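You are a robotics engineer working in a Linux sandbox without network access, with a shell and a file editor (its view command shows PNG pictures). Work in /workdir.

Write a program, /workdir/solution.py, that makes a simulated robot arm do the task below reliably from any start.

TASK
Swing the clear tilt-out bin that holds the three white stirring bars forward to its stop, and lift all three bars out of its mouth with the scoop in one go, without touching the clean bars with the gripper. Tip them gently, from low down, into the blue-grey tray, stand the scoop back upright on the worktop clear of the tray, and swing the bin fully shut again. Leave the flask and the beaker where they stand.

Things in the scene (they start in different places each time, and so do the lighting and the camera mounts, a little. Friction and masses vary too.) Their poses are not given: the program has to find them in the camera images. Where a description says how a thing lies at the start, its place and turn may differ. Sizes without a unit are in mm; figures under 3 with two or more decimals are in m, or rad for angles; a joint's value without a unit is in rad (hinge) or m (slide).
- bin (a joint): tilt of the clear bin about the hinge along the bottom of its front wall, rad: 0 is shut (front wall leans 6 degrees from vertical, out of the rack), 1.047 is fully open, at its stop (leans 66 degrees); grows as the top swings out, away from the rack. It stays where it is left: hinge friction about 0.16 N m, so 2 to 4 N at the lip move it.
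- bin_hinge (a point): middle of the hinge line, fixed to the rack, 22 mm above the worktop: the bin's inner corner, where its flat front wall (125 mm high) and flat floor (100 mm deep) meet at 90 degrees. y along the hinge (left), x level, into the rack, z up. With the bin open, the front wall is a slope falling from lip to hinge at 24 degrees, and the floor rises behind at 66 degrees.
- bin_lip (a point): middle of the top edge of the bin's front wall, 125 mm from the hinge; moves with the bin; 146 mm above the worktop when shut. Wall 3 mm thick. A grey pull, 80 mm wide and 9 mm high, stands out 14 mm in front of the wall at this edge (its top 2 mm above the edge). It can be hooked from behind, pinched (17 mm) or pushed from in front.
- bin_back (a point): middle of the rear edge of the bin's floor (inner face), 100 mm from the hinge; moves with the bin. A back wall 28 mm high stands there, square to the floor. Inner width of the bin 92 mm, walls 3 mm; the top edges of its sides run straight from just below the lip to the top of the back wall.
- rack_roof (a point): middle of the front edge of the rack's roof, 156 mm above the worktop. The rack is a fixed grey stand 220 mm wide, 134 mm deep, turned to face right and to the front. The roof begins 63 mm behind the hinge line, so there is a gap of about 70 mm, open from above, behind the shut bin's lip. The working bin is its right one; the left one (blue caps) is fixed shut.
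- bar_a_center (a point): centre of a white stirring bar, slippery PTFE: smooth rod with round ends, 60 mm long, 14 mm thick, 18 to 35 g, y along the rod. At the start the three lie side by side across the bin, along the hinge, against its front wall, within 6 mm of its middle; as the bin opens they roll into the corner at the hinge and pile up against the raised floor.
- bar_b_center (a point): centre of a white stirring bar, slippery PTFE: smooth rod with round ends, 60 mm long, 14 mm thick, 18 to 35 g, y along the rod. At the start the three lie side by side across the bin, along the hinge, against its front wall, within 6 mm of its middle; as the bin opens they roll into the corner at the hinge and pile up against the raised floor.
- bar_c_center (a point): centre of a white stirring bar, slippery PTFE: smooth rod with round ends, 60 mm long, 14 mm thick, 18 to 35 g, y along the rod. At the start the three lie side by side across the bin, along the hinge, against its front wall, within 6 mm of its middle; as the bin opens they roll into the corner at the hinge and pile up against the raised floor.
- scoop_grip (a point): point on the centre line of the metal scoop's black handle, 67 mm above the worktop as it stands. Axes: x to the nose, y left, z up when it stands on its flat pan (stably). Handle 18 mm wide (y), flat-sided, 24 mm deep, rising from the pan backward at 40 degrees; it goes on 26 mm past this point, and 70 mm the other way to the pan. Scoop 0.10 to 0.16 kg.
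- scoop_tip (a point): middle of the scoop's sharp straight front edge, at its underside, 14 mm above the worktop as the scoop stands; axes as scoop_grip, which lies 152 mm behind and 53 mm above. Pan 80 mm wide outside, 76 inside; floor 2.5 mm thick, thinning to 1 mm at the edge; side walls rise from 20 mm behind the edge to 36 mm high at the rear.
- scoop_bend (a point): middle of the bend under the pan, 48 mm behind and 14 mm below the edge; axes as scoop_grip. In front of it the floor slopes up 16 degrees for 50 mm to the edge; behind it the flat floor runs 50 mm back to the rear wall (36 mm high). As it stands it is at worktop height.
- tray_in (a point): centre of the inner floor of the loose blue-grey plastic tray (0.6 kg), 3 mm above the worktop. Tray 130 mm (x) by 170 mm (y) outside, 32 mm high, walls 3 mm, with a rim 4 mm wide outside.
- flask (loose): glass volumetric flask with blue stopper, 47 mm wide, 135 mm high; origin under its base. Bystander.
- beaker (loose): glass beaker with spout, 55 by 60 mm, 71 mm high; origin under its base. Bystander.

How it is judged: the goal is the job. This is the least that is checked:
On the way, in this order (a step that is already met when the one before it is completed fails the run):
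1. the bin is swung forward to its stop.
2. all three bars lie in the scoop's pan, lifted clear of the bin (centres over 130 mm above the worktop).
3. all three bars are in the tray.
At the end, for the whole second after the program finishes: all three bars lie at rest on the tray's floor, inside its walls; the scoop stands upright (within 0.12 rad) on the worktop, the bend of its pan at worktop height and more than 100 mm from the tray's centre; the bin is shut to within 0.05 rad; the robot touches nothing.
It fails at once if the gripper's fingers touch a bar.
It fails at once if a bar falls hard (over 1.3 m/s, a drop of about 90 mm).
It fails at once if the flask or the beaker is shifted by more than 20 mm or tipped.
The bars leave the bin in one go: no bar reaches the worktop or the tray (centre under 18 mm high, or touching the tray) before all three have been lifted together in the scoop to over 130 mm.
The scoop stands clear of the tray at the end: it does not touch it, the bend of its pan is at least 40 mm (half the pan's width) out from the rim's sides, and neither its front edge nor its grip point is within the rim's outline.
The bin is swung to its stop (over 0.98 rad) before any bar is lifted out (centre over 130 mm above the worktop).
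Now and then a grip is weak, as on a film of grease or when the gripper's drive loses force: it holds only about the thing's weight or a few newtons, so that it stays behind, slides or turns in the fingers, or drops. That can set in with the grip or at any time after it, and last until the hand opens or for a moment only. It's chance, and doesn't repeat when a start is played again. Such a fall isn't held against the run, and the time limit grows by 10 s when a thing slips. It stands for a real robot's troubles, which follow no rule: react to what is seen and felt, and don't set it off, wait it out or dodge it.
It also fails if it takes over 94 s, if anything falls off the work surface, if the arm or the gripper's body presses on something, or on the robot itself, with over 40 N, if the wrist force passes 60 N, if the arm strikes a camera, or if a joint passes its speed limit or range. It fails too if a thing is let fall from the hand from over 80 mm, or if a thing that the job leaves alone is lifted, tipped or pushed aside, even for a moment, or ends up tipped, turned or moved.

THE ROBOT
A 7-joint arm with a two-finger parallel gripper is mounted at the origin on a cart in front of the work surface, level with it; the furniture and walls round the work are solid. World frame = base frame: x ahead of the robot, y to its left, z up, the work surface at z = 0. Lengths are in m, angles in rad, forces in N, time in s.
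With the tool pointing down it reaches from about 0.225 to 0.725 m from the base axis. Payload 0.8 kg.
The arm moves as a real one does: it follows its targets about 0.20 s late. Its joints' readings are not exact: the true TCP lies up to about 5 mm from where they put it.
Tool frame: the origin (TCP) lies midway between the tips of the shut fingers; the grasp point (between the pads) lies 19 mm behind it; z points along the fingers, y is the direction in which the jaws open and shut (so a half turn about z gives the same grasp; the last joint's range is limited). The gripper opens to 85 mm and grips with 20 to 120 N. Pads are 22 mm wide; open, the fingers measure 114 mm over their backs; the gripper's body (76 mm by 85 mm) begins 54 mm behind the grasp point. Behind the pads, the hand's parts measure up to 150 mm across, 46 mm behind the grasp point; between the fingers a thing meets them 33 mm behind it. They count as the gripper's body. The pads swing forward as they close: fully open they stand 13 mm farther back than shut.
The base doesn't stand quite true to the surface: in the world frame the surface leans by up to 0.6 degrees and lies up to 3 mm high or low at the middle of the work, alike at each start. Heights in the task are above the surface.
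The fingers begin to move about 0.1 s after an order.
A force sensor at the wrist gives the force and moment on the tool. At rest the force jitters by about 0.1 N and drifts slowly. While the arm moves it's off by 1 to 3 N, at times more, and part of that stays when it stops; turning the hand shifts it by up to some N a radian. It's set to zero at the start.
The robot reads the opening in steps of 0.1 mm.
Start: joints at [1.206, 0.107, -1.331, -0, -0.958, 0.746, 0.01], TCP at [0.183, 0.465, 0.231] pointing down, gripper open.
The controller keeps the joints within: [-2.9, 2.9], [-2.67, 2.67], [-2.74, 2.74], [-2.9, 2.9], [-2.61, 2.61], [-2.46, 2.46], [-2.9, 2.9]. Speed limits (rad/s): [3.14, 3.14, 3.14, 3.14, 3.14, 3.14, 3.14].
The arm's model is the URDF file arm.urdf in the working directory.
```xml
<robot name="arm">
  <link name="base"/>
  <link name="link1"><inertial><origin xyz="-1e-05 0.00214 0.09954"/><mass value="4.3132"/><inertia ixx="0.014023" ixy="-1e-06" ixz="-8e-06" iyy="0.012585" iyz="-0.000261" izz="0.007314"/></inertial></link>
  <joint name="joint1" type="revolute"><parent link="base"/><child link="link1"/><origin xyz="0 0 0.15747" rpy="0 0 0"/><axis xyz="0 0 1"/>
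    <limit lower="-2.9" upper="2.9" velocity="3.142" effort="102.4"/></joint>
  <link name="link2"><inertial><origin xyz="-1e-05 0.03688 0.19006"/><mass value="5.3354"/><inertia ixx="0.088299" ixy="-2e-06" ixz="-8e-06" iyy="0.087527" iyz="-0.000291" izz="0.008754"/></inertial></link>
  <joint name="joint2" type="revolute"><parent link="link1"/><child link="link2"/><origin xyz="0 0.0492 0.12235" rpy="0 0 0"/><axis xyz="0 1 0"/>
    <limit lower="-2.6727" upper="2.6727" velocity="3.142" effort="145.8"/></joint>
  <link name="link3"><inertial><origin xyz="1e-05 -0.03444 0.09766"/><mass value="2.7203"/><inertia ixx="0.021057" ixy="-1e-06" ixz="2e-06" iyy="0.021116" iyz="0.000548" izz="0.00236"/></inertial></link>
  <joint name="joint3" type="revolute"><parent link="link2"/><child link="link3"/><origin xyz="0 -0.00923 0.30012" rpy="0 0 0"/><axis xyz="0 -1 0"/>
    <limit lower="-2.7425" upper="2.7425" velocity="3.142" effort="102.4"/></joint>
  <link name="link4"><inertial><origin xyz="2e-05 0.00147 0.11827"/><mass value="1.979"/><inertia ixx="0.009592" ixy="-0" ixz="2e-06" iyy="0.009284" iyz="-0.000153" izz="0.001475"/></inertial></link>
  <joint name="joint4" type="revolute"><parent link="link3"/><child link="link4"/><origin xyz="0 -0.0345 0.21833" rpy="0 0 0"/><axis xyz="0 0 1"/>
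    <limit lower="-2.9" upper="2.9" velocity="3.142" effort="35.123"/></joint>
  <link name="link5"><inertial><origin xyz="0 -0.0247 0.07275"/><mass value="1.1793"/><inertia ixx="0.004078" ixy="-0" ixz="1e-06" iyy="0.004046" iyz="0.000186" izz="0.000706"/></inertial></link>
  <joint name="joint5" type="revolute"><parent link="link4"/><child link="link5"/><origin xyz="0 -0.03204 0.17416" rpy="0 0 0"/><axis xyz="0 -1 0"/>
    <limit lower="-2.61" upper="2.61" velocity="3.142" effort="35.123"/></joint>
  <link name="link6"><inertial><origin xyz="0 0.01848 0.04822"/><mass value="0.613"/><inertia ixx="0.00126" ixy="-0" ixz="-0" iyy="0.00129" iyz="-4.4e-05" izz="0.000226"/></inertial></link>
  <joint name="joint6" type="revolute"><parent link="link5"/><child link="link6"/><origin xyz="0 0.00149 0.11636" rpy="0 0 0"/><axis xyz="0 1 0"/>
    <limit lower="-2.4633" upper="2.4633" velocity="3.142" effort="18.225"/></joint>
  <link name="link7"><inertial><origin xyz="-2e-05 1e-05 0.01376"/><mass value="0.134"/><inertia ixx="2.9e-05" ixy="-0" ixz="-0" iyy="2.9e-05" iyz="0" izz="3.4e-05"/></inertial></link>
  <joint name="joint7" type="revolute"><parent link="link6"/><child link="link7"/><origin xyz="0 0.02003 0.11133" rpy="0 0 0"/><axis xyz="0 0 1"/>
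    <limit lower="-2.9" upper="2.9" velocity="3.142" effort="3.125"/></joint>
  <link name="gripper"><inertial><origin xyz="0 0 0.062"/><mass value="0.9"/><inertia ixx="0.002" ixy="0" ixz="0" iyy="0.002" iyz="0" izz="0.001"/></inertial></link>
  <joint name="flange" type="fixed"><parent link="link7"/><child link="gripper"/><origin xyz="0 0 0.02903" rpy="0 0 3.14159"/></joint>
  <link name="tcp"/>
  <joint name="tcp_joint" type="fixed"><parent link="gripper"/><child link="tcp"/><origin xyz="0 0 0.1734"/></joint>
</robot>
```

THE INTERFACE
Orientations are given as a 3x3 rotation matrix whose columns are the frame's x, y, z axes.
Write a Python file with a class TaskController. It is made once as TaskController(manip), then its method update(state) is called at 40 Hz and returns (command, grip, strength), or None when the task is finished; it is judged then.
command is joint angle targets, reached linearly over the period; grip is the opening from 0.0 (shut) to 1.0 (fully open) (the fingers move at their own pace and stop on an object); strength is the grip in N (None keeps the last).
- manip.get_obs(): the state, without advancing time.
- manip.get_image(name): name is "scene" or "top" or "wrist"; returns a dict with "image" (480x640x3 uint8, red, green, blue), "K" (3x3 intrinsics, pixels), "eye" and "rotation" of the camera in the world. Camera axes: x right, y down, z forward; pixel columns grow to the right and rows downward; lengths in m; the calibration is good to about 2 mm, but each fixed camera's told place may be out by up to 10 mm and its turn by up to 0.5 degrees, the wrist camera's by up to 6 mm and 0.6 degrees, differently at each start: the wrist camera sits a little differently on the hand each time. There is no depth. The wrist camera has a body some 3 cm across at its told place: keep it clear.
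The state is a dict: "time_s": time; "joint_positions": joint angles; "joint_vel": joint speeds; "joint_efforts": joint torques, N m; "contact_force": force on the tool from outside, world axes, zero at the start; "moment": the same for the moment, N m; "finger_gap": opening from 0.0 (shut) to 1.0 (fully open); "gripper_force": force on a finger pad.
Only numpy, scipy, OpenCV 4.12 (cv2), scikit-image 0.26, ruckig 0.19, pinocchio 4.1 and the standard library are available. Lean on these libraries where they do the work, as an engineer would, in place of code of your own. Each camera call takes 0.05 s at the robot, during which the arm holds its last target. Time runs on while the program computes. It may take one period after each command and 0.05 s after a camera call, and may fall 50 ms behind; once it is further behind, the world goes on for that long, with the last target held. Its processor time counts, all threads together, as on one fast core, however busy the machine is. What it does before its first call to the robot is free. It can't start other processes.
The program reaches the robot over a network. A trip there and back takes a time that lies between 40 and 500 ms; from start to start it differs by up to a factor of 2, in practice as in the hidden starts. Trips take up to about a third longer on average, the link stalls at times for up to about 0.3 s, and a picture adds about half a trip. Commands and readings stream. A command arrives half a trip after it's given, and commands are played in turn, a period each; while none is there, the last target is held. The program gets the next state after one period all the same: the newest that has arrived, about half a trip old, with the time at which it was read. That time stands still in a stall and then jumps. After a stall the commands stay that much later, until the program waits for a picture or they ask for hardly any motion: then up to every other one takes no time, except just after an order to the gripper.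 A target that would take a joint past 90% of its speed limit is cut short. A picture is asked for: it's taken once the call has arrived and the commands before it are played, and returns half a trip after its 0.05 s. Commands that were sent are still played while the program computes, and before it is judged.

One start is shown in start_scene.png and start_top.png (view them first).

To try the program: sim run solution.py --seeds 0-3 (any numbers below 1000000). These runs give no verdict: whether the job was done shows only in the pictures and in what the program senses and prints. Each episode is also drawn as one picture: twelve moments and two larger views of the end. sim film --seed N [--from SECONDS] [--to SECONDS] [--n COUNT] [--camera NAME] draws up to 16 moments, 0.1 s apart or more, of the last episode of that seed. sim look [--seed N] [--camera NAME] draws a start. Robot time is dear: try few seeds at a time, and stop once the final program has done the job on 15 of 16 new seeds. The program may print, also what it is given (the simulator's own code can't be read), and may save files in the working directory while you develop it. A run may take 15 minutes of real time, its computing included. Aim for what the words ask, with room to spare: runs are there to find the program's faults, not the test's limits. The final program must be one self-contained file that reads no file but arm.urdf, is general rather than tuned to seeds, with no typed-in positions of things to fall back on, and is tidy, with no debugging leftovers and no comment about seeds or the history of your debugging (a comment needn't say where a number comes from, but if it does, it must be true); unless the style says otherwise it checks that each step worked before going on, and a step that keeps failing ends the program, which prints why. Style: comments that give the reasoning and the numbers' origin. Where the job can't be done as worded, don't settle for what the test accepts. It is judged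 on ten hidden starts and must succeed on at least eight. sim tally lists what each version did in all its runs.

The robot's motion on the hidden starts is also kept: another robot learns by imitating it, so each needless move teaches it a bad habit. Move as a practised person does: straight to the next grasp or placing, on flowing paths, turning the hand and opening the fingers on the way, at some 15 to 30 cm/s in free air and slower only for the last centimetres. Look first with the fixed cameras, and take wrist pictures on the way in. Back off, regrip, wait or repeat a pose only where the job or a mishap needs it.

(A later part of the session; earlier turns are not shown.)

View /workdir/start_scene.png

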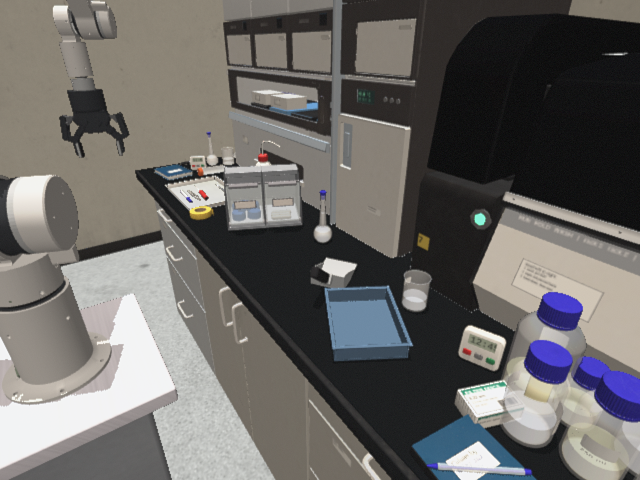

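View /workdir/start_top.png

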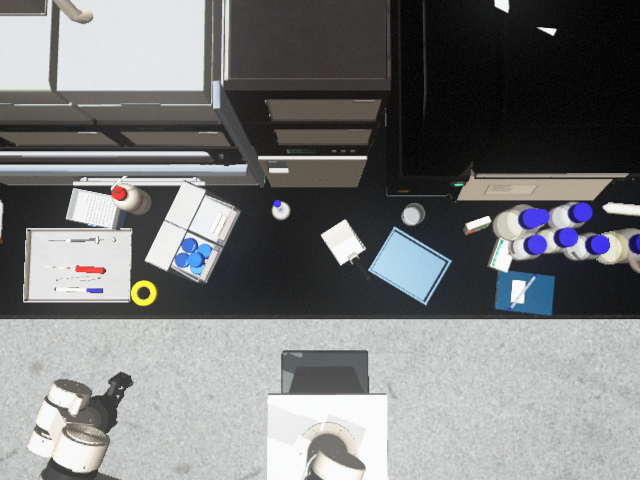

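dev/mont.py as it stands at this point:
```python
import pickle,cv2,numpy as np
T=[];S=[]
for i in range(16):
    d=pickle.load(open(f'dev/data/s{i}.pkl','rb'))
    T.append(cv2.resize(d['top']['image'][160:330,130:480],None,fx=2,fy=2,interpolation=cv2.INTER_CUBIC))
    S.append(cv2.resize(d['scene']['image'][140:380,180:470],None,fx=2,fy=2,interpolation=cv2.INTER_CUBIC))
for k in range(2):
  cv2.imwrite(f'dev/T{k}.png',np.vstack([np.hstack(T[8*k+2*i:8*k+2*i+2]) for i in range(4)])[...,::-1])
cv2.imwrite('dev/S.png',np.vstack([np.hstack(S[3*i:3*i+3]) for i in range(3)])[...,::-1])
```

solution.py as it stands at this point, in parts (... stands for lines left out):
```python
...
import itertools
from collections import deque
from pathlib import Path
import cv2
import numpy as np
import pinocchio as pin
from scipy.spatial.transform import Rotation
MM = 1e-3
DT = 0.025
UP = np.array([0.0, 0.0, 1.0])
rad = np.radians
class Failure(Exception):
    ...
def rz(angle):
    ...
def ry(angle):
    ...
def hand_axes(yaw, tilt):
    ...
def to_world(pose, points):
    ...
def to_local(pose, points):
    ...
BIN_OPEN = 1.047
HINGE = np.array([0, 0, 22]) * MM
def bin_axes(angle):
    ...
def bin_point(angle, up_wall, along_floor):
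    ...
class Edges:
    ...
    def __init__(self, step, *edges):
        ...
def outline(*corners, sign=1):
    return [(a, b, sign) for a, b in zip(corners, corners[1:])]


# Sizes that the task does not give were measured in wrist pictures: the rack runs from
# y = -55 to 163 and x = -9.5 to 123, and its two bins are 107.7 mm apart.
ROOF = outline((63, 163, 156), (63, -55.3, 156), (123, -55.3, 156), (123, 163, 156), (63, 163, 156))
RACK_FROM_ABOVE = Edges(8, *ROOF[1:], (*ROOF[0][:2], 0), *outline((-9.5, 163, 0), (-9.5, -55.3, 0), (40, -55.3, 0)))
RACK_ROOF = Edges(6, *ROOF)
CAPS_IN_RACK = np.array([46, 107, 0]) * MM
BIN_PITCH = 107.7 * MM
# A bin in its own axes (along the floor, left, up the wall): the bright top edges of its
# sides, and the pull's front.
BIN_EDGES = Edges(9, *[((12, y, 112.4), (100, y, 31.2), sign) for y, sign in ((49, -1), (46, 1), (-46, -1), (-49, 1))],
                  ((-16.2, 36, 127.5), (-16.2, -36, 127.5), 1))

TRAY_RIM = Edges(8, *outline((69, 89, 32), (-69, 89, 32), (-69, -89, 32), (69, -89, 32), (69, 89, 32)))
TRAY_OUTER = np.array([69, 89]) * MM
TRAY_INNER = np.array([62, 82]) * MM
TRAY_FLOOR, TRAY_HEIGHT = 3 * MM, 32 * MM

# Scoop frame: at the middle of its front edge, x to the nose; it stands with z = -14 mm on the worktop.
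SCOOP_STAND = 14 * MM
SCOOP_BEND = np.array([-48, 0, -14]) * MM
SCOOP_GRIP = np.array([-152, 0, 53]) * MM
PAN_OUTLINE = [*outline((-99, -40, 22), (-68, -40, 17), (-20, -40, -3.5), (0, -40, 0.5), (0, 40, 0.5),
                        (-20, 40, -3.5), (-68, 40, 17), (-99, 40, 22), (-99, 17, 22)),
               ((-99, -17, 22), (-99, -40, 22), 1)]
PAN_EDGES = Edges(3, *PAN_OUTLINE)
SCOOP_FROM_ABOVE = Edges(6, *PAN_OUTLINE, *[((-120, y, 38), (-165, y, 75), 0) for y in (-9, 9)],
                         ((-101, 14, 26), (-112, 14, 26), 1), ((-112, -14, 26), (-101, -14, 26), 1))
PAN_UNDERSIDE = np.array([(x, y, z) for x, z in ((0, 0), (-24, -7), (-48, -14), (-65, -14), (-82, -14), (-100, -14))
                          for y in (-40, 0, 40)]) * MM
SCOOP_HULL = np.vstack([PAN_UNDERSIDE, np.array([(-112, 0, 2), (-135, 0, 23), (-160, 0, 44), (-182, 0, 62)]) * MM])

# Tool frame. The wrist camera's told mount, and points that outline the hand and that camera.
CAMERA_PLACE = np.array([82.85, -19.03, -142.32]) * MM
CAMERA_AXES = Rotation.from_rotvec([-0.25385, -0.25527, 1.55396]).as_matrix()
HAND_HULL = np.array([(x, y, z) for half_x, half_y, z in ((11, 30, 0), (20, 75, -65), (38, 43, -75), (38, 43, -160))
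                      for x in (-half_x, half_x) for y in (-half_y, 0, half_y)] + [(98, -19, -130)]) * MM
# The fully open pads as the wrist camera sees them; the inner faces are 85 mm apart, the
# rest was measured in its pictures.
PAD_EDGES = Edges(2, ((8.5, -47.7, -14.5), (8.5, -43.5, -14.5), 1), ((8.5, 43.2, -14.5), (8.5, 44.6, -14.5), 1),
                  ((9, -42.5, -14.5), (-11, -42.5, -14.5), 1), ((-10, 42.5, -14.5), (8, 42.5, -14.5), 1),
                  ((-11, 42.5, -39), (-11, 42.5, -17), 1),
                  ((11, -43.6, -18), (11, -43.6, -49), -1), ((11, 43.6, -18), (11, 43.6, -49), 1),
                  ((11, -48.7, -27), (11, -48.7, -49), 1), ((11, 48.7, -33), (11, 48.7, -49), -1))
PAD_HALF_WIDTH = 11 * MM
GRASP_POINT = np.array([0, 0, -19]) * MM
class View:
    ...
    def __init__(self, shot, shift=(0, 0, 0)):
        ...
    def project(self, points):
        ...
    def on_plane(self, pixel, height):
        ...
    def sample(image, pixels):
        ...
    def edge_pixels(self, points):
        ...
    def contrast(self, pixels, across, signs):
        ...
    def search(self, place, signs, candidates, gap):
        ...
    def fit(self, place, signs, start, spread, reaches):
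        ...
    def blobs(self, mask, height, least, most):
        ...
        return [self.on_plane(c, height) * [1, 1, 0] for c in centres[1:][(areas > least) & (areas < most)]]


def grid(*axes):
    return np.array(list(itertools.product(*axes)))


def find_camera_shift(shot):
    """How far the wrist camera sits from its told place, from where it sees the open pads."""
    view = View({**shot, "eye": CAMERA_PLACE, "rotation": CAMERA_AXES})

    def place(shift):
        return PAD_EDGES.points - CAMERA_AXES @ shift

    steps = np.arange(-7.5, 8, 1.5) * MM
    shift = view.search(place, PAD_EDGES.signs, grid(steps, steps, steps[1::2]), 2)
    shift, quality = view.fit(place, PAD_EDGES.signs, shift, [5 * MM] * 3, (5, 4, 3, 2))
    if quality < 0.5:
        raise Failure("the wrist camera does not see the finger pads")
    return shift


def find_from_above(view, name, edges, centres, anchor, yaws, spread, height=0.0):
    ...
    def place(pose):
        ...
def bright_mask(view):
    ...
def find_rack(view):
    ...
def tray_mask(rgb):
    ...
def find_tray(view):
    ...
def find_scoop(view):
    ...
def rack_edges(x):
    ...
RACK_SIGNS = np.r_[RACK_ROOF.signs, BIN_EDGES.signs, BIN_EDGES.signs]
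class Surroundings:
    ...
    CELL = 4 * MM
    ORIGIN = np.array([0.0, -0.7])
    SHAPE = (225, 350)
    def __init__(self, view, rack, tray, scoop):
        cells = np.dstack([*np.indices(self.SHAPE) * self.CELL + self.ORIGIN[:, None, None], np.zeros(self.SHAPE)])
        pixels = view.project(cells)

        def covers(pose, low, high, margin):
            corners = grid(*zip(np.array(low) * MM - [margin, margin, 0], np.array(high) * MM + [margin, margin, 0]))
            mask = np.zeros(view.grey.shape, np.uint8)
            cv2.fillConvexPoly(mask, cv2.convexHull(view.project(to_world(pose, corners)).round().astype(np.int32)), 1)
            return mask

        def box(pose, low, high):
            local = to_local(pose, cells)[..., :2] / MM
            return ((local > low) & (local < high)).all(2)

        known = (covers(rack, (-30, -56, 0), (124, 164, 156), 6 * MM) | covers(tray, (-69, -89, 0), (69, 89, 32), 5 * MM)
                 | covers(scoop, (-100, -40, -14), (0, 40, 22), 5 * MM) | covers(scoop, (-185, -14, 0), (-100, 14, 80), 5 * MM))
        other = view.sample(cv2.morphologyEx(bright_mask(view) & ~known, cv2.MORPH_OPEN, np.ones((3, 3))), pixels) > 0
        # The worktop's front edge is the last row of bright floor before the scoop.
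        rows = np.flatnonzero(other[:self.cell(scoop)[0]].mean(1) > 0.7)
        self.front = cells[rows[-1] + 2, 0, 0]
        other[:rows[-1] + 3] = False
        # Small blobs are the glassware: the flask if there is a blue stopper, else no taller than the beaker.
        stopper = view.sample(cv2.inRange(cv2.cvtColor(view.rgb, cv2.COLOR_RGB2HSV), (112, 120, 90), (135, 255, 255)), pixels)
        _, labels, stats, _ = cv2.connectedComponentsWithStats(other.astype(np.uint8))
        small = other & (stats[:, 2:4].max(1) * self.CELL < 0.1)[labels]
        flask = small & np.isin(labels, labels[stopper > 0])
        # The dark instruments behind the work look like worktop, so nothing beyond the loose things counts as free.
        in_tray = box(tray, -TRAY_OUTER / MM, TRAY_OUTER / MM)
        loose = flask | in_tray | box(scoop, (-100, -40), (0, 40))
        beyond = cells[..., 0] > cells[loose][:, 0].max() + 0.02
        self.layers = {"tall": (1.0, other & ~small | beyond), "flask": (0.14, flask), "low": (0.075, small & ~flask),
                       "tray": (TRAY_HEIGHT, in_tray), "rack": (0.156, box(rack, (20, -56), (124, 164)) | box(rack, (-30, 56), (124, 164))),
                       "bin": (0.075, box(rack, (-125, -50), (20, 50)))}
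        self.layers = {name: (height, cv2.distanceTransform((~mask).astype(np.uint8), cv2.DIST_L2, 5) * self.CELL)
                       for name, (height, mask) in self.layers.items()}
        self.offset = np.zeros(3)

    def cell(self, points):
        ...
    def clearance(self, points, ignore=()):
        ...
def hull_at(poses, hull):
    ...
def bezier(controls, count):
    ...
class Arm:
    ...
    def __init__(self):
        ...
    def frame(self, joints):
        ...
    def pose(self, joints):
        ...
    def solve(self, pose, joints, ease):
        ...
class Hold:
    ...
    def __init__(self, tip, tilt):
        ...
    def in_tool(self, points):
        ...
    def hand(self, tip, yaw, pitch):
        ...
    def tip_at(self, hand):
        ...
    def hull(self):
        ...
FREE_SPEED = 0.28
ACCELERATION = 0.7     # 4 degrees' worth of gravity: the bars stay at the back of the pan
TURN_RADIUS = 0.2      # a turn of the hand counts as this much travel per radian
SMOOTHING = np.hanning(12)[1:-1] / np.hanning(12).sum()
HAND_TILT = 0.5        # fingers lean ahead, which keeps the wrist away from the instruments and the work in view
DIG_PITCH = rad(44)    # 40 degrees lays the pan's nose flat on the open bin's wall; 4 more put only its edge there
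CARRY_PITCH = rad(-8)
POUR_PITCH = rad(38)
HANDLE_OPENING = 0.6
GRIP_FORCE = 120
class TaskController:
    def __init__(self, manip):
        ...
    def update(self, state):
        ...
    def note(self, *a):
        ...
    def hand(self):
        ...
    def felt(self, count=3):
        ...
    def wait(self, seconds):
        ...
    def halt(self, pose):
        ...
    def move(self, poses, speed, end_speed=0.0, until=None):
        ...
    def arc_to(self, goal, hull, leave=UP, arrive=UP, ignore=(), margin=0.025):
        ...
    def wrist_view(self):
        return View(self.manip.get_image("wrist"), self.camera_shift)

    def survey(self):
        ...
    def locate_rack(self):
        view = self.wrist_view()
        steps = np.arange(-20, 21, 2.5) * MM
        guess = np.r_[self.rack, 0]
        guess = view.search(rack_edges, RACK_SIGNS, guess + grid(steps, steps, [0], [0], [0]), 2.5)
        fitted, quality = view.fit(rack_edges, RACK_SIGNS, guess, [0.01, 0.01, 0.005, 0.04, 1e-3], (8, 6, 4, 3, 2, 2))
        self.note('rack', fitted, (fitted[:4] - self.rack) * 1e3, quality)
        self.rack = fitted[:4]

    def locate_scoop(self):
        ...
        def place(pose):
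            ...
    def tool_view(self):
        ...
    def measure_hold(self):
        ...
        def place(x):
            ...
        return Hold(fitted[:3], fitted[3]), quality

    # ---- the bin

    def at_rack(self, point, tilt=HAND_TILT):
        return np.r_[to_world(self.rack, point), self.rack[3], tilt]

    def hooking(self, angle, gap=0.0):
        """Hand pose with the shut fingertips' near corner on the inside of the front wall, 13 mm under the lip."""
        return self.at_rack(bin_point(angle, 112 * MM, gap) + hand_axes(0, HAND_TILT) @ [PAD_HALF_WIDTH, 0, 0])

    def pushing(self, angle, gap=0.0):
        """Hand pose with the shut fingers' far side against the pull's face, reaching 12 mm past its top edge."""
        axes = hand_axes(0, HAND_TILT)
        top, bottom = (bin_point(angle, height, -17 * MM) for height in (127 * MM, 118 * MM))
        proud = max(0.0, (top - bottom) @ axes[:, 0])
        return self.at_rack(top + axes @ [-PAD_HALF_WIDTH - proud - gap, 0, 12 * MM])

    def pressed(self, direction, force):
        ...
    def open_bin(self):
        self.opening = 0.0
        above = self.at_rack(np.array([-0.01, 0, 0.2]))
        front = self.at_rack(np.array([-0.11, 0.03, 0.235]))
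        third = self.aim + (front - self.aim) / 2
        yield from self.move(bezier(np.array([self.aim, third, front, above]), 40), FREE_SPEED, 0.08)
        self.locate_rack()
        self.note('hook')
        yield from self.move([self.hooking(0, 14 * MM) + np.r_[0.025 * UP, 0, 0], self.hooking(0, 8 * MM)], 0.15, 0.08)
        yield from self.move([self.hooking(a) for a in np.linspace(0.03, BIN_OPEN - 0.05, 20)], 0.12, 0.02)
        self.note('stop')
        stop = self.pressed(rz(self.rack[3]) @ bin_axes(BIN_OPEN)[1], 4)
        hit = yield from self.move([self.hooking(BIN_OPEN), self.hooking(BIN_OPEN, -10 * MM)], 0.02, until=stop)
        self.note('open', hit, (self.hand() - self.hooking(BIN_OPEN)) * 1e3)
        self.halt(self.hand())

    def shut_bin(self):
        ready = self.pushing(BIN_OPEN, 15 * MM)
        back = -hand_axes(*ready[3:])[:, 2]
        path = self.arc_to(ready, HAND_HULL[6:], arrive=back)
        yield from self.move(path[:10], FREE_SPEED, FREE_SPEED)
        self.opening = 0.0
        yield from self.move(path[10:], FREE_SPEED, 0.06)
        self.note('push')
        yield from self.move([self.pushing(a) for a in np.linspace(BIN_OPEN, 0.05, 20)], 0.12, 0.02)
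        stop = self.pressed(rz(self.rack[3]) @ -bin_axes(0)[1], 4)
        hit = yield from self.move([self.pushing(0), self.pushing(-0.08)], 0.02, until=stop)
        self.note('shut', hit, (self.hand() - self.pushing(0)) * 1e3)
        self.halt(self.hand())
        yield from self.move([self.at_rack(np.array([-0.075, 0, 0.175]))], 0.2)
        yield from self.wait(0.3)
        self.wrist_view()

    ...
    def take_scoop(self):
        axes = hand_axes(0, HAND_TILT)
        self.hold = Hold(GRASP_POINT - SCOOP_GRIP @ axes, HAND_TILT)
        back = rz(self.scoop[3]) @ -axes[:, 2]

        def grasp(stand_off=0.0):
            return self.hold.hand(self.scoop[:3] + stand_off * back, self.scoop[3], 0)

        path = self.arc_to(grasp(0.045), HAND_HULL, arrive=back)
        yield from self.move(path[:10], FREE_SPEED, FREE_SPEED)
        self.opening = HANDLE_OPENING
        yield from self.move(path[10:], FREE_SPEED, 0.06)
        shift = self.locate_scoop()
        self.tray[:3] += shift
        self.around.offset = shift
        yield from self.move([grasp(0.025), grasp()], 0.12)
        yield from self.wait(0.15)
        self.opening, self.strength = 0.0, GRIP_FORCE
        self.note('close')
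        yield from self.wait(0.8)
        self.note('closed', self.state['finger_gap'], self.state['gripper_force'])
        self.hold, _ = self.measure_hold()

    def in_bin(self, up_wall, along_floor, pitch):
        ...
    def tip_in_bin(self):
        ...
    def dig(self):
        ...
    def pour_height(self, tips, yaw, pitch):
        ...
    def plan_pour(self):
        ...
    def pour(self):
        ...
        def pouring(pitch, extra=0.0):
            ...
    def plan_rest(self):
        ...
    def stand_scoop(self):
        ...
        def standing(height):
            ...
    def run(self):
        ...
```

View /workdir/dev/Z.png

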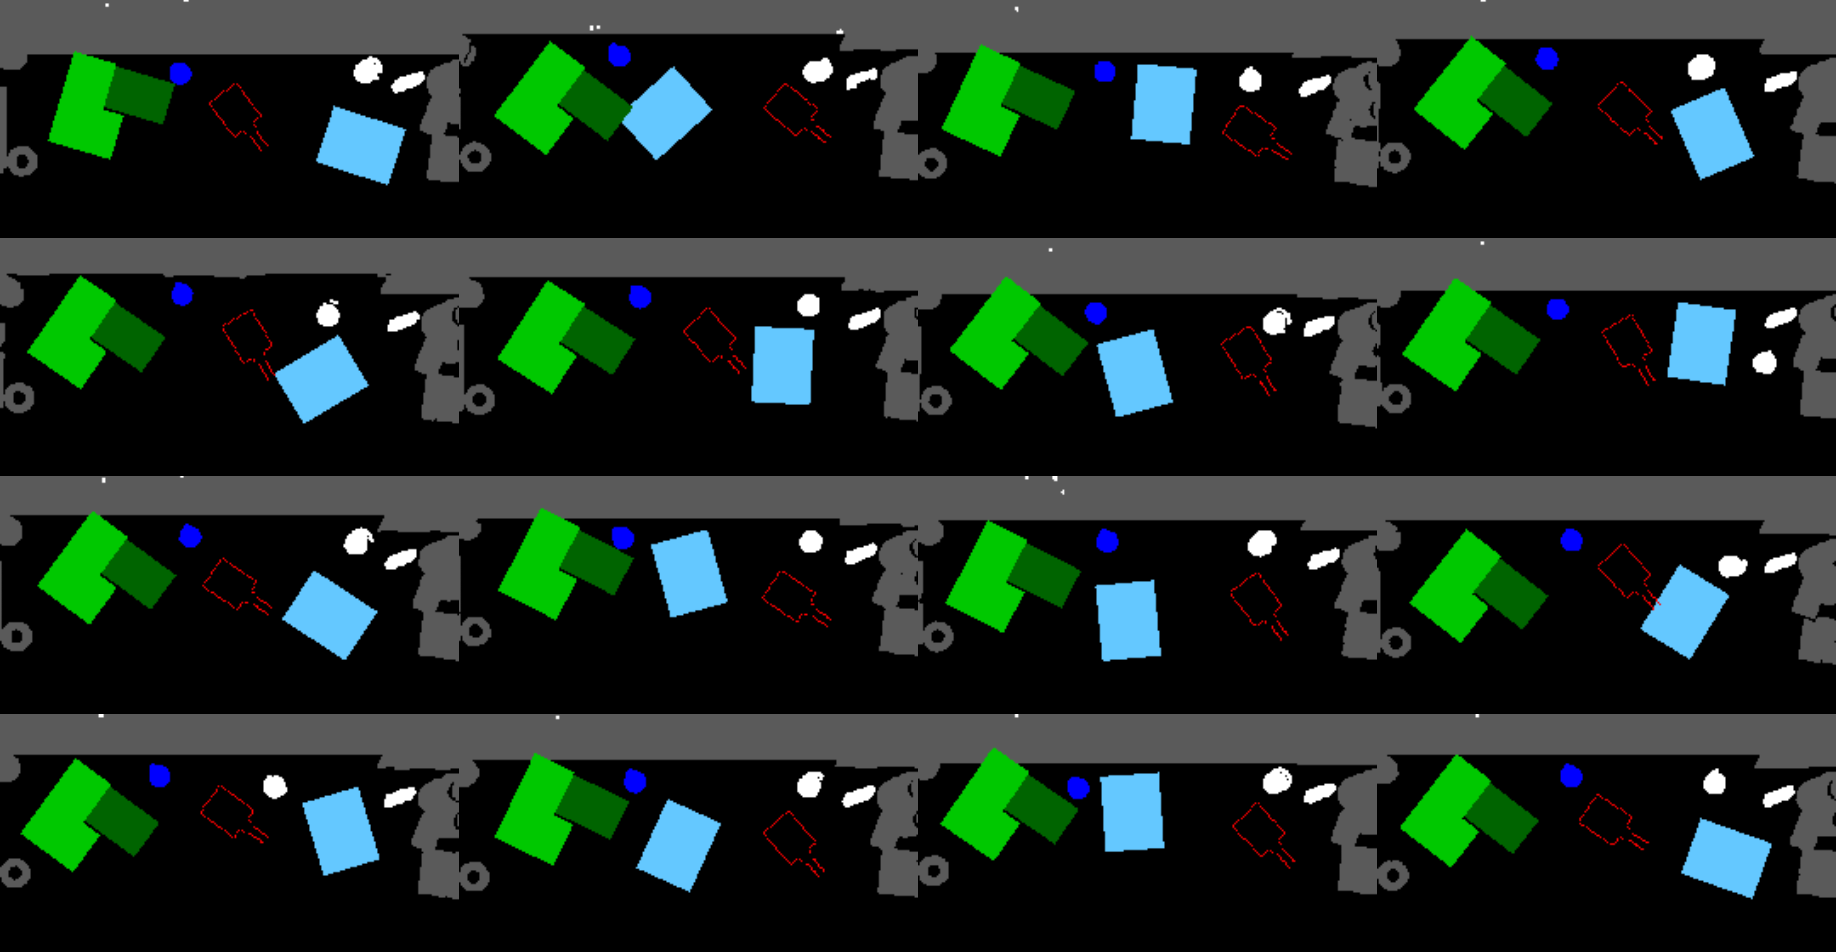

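```bash
cd /workdir; python3 - <<'E'
s=open('solution.py').read()
a=s.index("        # Small blobs are");b=s.index("        # The dark instruments")
s=s[:a]+'''        # Small blobs are glassware and the like, no taller than the beaker but for the flask's neck.
        _, labels, stats, _ = cv2.connectedComponentsWithStats(other.astype(np.uint8))
        small = other & (stats[:, 2:4].max(1) * self.CELL < 0.1)[labels]
        stoppers = cv2.inRange(cv2.cvtColor(view.rgb, cv2.COLOR_RGB2HSV), (112, 120, 90), (135, 255, 255))
        flask = np.zeros(self.SHAPE, bool)
        for centre in view.blobs(stoppers, 0.13, 120, 700):
            if np.linalg.norm(centre[:2] - scoop[:2]) < 0.45 and other[self.cell(centre)] | known_at(centre):
                flask |= np.linalg.norm(cells - centre, axis=2) < 12 * MM
'''.replace(" and other[self.cell(centre)] | known_at(centre)","")+s[b:]
s=s.replace("loose = flask | in_tray | box(scoop, (-100, -40), (0, 40))","loose = flask | in_tray | box(scoop, (-100, -40), (0, 40))").replace(".max() + 0.02",".max() + 0.03")
a=s.index("HAND_HULL = ");b=s.index("# The fully open pads")
s=s[:a]+'''HAND_HULL = np.array([(x, y * half_y, z) for half_x, half_y, z in
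                      ((11, 20, 0), (18, 57, -46), (18, 62, -69), (18, 66, -92), (38, 43, -75), (38, 43, -160))
                      for x in (-half_x, half_x) for y in (-1, 0, 1)] + [(98, -19, -130)]) * MM
'''+s[b:]
s=s.replace('''    def hooking(self, angle, gap=0.0):''','''    def roomiest_side(self, stance):
        """Where along the lip to work: in the middle, unless the flask or the tray is close to the hand there."""
        def room(side):
            self.side = side
            poses = np.array([stance(angle) for angle in np.linspace(0, BIN_OPEN, 12)])
            gaps = self.around.clearance(hull_at(poses, HAND_HULL), ("rack", "bin", "tall"))
            return np.minimum(gaps.min(0), 0.025).sum() - 0.1 * abs(side)

        return max(np.array([0, 10, -10, 20, -20]) * MM, key=room) 

    def hooking(self, angle, gap=0.0):''')
s=s.replace("@ [PAD_HALF_WIDTH, 0, 0])","@ [PAD_HALF_WIDTH, -self.side, 0])").replace("- proud - gap, 0, 12 * MM]","- proud - gap, -self.side, 11 * MM]").replace("reaching 12 mm","reaching 11 mm")
s=s.replace("        self.note('hook')\n","        self.side = self.roomiest_side(self.hooking)\n        self.note('hook', self.side)\n")
s=s.replace("        ready = self.pushing(","        self.side = self.roomiest_side(self.pushing)\n        ready = self.pushing(")
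s=s.replace("        self.rack = fitted[:4]\n","        self.around.offset = fitted[:3] - self.rack[:3]\n        self.rack = fitted[:4]\n")
s=s.replace("        self.around.offset = shift\n","        self.around.offset = (self.around.offset + shift) / 2\n")
open('solution.py','w').write(s)
E
cat > dev/log.py <<'E'
import sys,pickle,time,traceback;sys.path.insert(0,'/workdir')
import numpy as np, solution as S
np.set_printoptions(suppress=True,precision=3,linewidth=200)
class M:
    def __init__(s,m): s.m=m;s.im=[];s.c=None
    def get_obs(s): return s.m.get_obs()
    def get_image(s,n):
        r=s.m.get_image(n);s.im.append((n,s.c.state['time_s'],r,sys._getframe(2).f_code.co_name,{k:np.copy(v) if isinstance(v,np.ndarray) else v for k,v in vars(s.c).items() if k in('rack','scoop','tray','camera_shift')},(s.c.hold.tip,s.c.hold.tilt) if getattr(s.c,'hold',None) else None));return r
class TaskController(S.TaskController):
    def __init__(s,m):
        s.M=M(m);s.M.c=s;s.log=[];s.notes=[];super().__init__(s.M)
    def note(s,*a):
        s.notes.append((s.state['time_s'],a));print(f"{s.state['time_s']:.2f}",*[round(x,3) if isinstance(x,float) else x for x in a])
    def update(s,st):
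        t=time.process_time()
        try: r=super().update(st)
        except Exception: traceback.print_exc(file=sys.stdout);r=None
        s.log.append((st,s.joints.copy(),s.opening,time.process_time()-t))
        if r is None:
            tag='%04d'%(int(abs(s.M.im[0][2]['eye'][:2]).sum()*1e6)%10000);print('TAG',tag,'slow ticks',[(round(l[0]['time_s'],1),round(l[3],2)) for l in s.log if l[3]>.04])
            pickle.dump((s.log,s.M.im,s.notes),open(f'/workdir/dev/data/r{tag}.pkl','wb'))
        return r
E
python3 - <<'E'
import sys,pickle;sys.path.insert(0,'/workdir')
from solution import *
for i in range(16):
    d=pickle.load(open(f'dev/data/s{i}.pkl','rb'));v=View(d['top']);r=find_rack(v)
    st=cv2.inRange(cv2.cvtColor(v.rgb, cv2.COLOR_RGB2HSV), (112, 120, 90), (135, 255, 255))
    print(i,[(to_local(r,c)*1e3).round()[:2] for c in v.blobs(st,.13,120,700)])
E
sim run dev/log.py --seeds 0
```

```text
0 [array([-128.,  -77.]), array([-1008.,  -249.]), array([247., 239.])]
1 [array([ -27., -126.]), array([170., 310.])]
2 [array([-167., -120.]), array([187., 270.])]
3 [array([ -49., -125.]), array([-821., -590.]), array([159., 321.])]
4 [array([-100., -154.]), array([148., 299.])]
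5 [array([ -80., -139.]), array([36., 69.]), array([179., 302.])]
6 [array([ -96., -117.]), array([146., 314.])]
7 [array([-117., -131.]), array([147., 294.])]
8 [array([ -97., -143.]), array([162., 327.])]
9 [array([-80., -79.]), array([-930., -407.]), array([200., 303.])]
10 [array([-147., -140.]), array([180., 271.])]
11 [array([ -87., -186.]), array([-819., -613.]), array([160., 297.])]
12 [array([ -60., -138.]), array([147., 285.])]
13 [array([-117.,  -98.]), array([-945., -391.]), array([202., 295.])]
14 [array([-95., -89.]), array([-889., -547.]), array([144., 299.])]
15 [array([-121., -178.]), array([133., 302.])]
seed 0: ran (29.56 s, 0.06 s of it while the program computed)
  peaks (forces smoothed over 0.04 s; joint_speed as a share of its limit): {'wrist_N': 16.01, 'joint_speed': 0.37}
  printed:
    0.00 survey [-1.647 -1.465  0.513] [ 0.592  0.254 -0.     0.9  ] [ 0.484 -0.251  0.    -1.165] [ 0.576 -0.009  0.014  0.813] 0.36
    2.32 rack [ 0.58   0.255  0.     0.912 -0.   ] [-12.248   1.43    0.203  12.161] 0.774
    2.32 hook 0.0
    4.00 stop
    4.80 open False [ 0.871 -0.158  0.408 -0.347  4.544]
    4.80 arc 73 [ 27.288  54.428  80.587 101.8   118.198 135.283 151.361 168.    148.327 126.938 107.364  89.227  74.859  64.745]
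    6.50 scoop [ 0.569 -0.006  0.021  0.834] [-7.686  3.101  6.815 21.365] 1.0
    7.18 close
    7.98 closed 0.195 116.868
    7.98 hold [-0.767 -0.566  1.749 18.561] 1.0
    7.98 arc 25 [58.051 77.729 64.788 49.844 33.891 30.38  29.393 33.184 36.027 37.502 37.677 36.577 34.191 30.498]
    9.45 hold [-0.321  0.139  1.176  5.113] 0.73
    10.51 wall
    11.16 wall hit True [60.202  3.437]
    13.46 corner True [1.659 3.033]
    15.52 swept
    16.19 hold [-0.65   0.038  0.81   5.974] 0.838
    16.19 pour (np.float64(0.019998707164172982), array([-0.01,  0.02,  0.  ]), np.float64(0.650266337803401), np.float64(0.04157519669132133))
    16.19 arc 0 [ 29.719  48.641  65.612  72.189  80.906  94.685 110.795  82.065  64.253  56.095  48.407  40.836  33.531  26.64 ]
    18.12 tip [np.float64(53.0), np.float64(24.89392816143655), np.float64(14.519914622343824), np.float64(10.0)]
    20.52 rest (np.float64(0.474887757110262), array([ 0.525, -0.023,  0.021,  0.912]), np.float64(0.030542092528315964))
    20.52 arc 6 [21.91  26.706 30.728 34.027 36.635 38.543 39.683 40.293 36.568 34.493 31.528 28.678 27.179 33.575]
    22.73 down True [ 0.413 -0.165  1.759  0.823  0.684]
    23.50 scoop [ 0.526 -0.022  0.021  0.923] [ 0.694  0.668  0.226 10.577] 0.856
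    23.50 arc 1 [ 94.837  95.512  96.253  99.934 105.96  118.091 131.504 139.435 115.766  94.902  73.94   57.47   41.075  33.513]
    25.08 push
    26.92 shut False [-4.404 -5.448 -2.566  0.317 -0.026]
    TAG 9743 slow ticks [(0.0, 0.11), (20.5, 0.08)]
seed 0 drawn, picture: /workdir/pics/film_18_0.png
1 run
```

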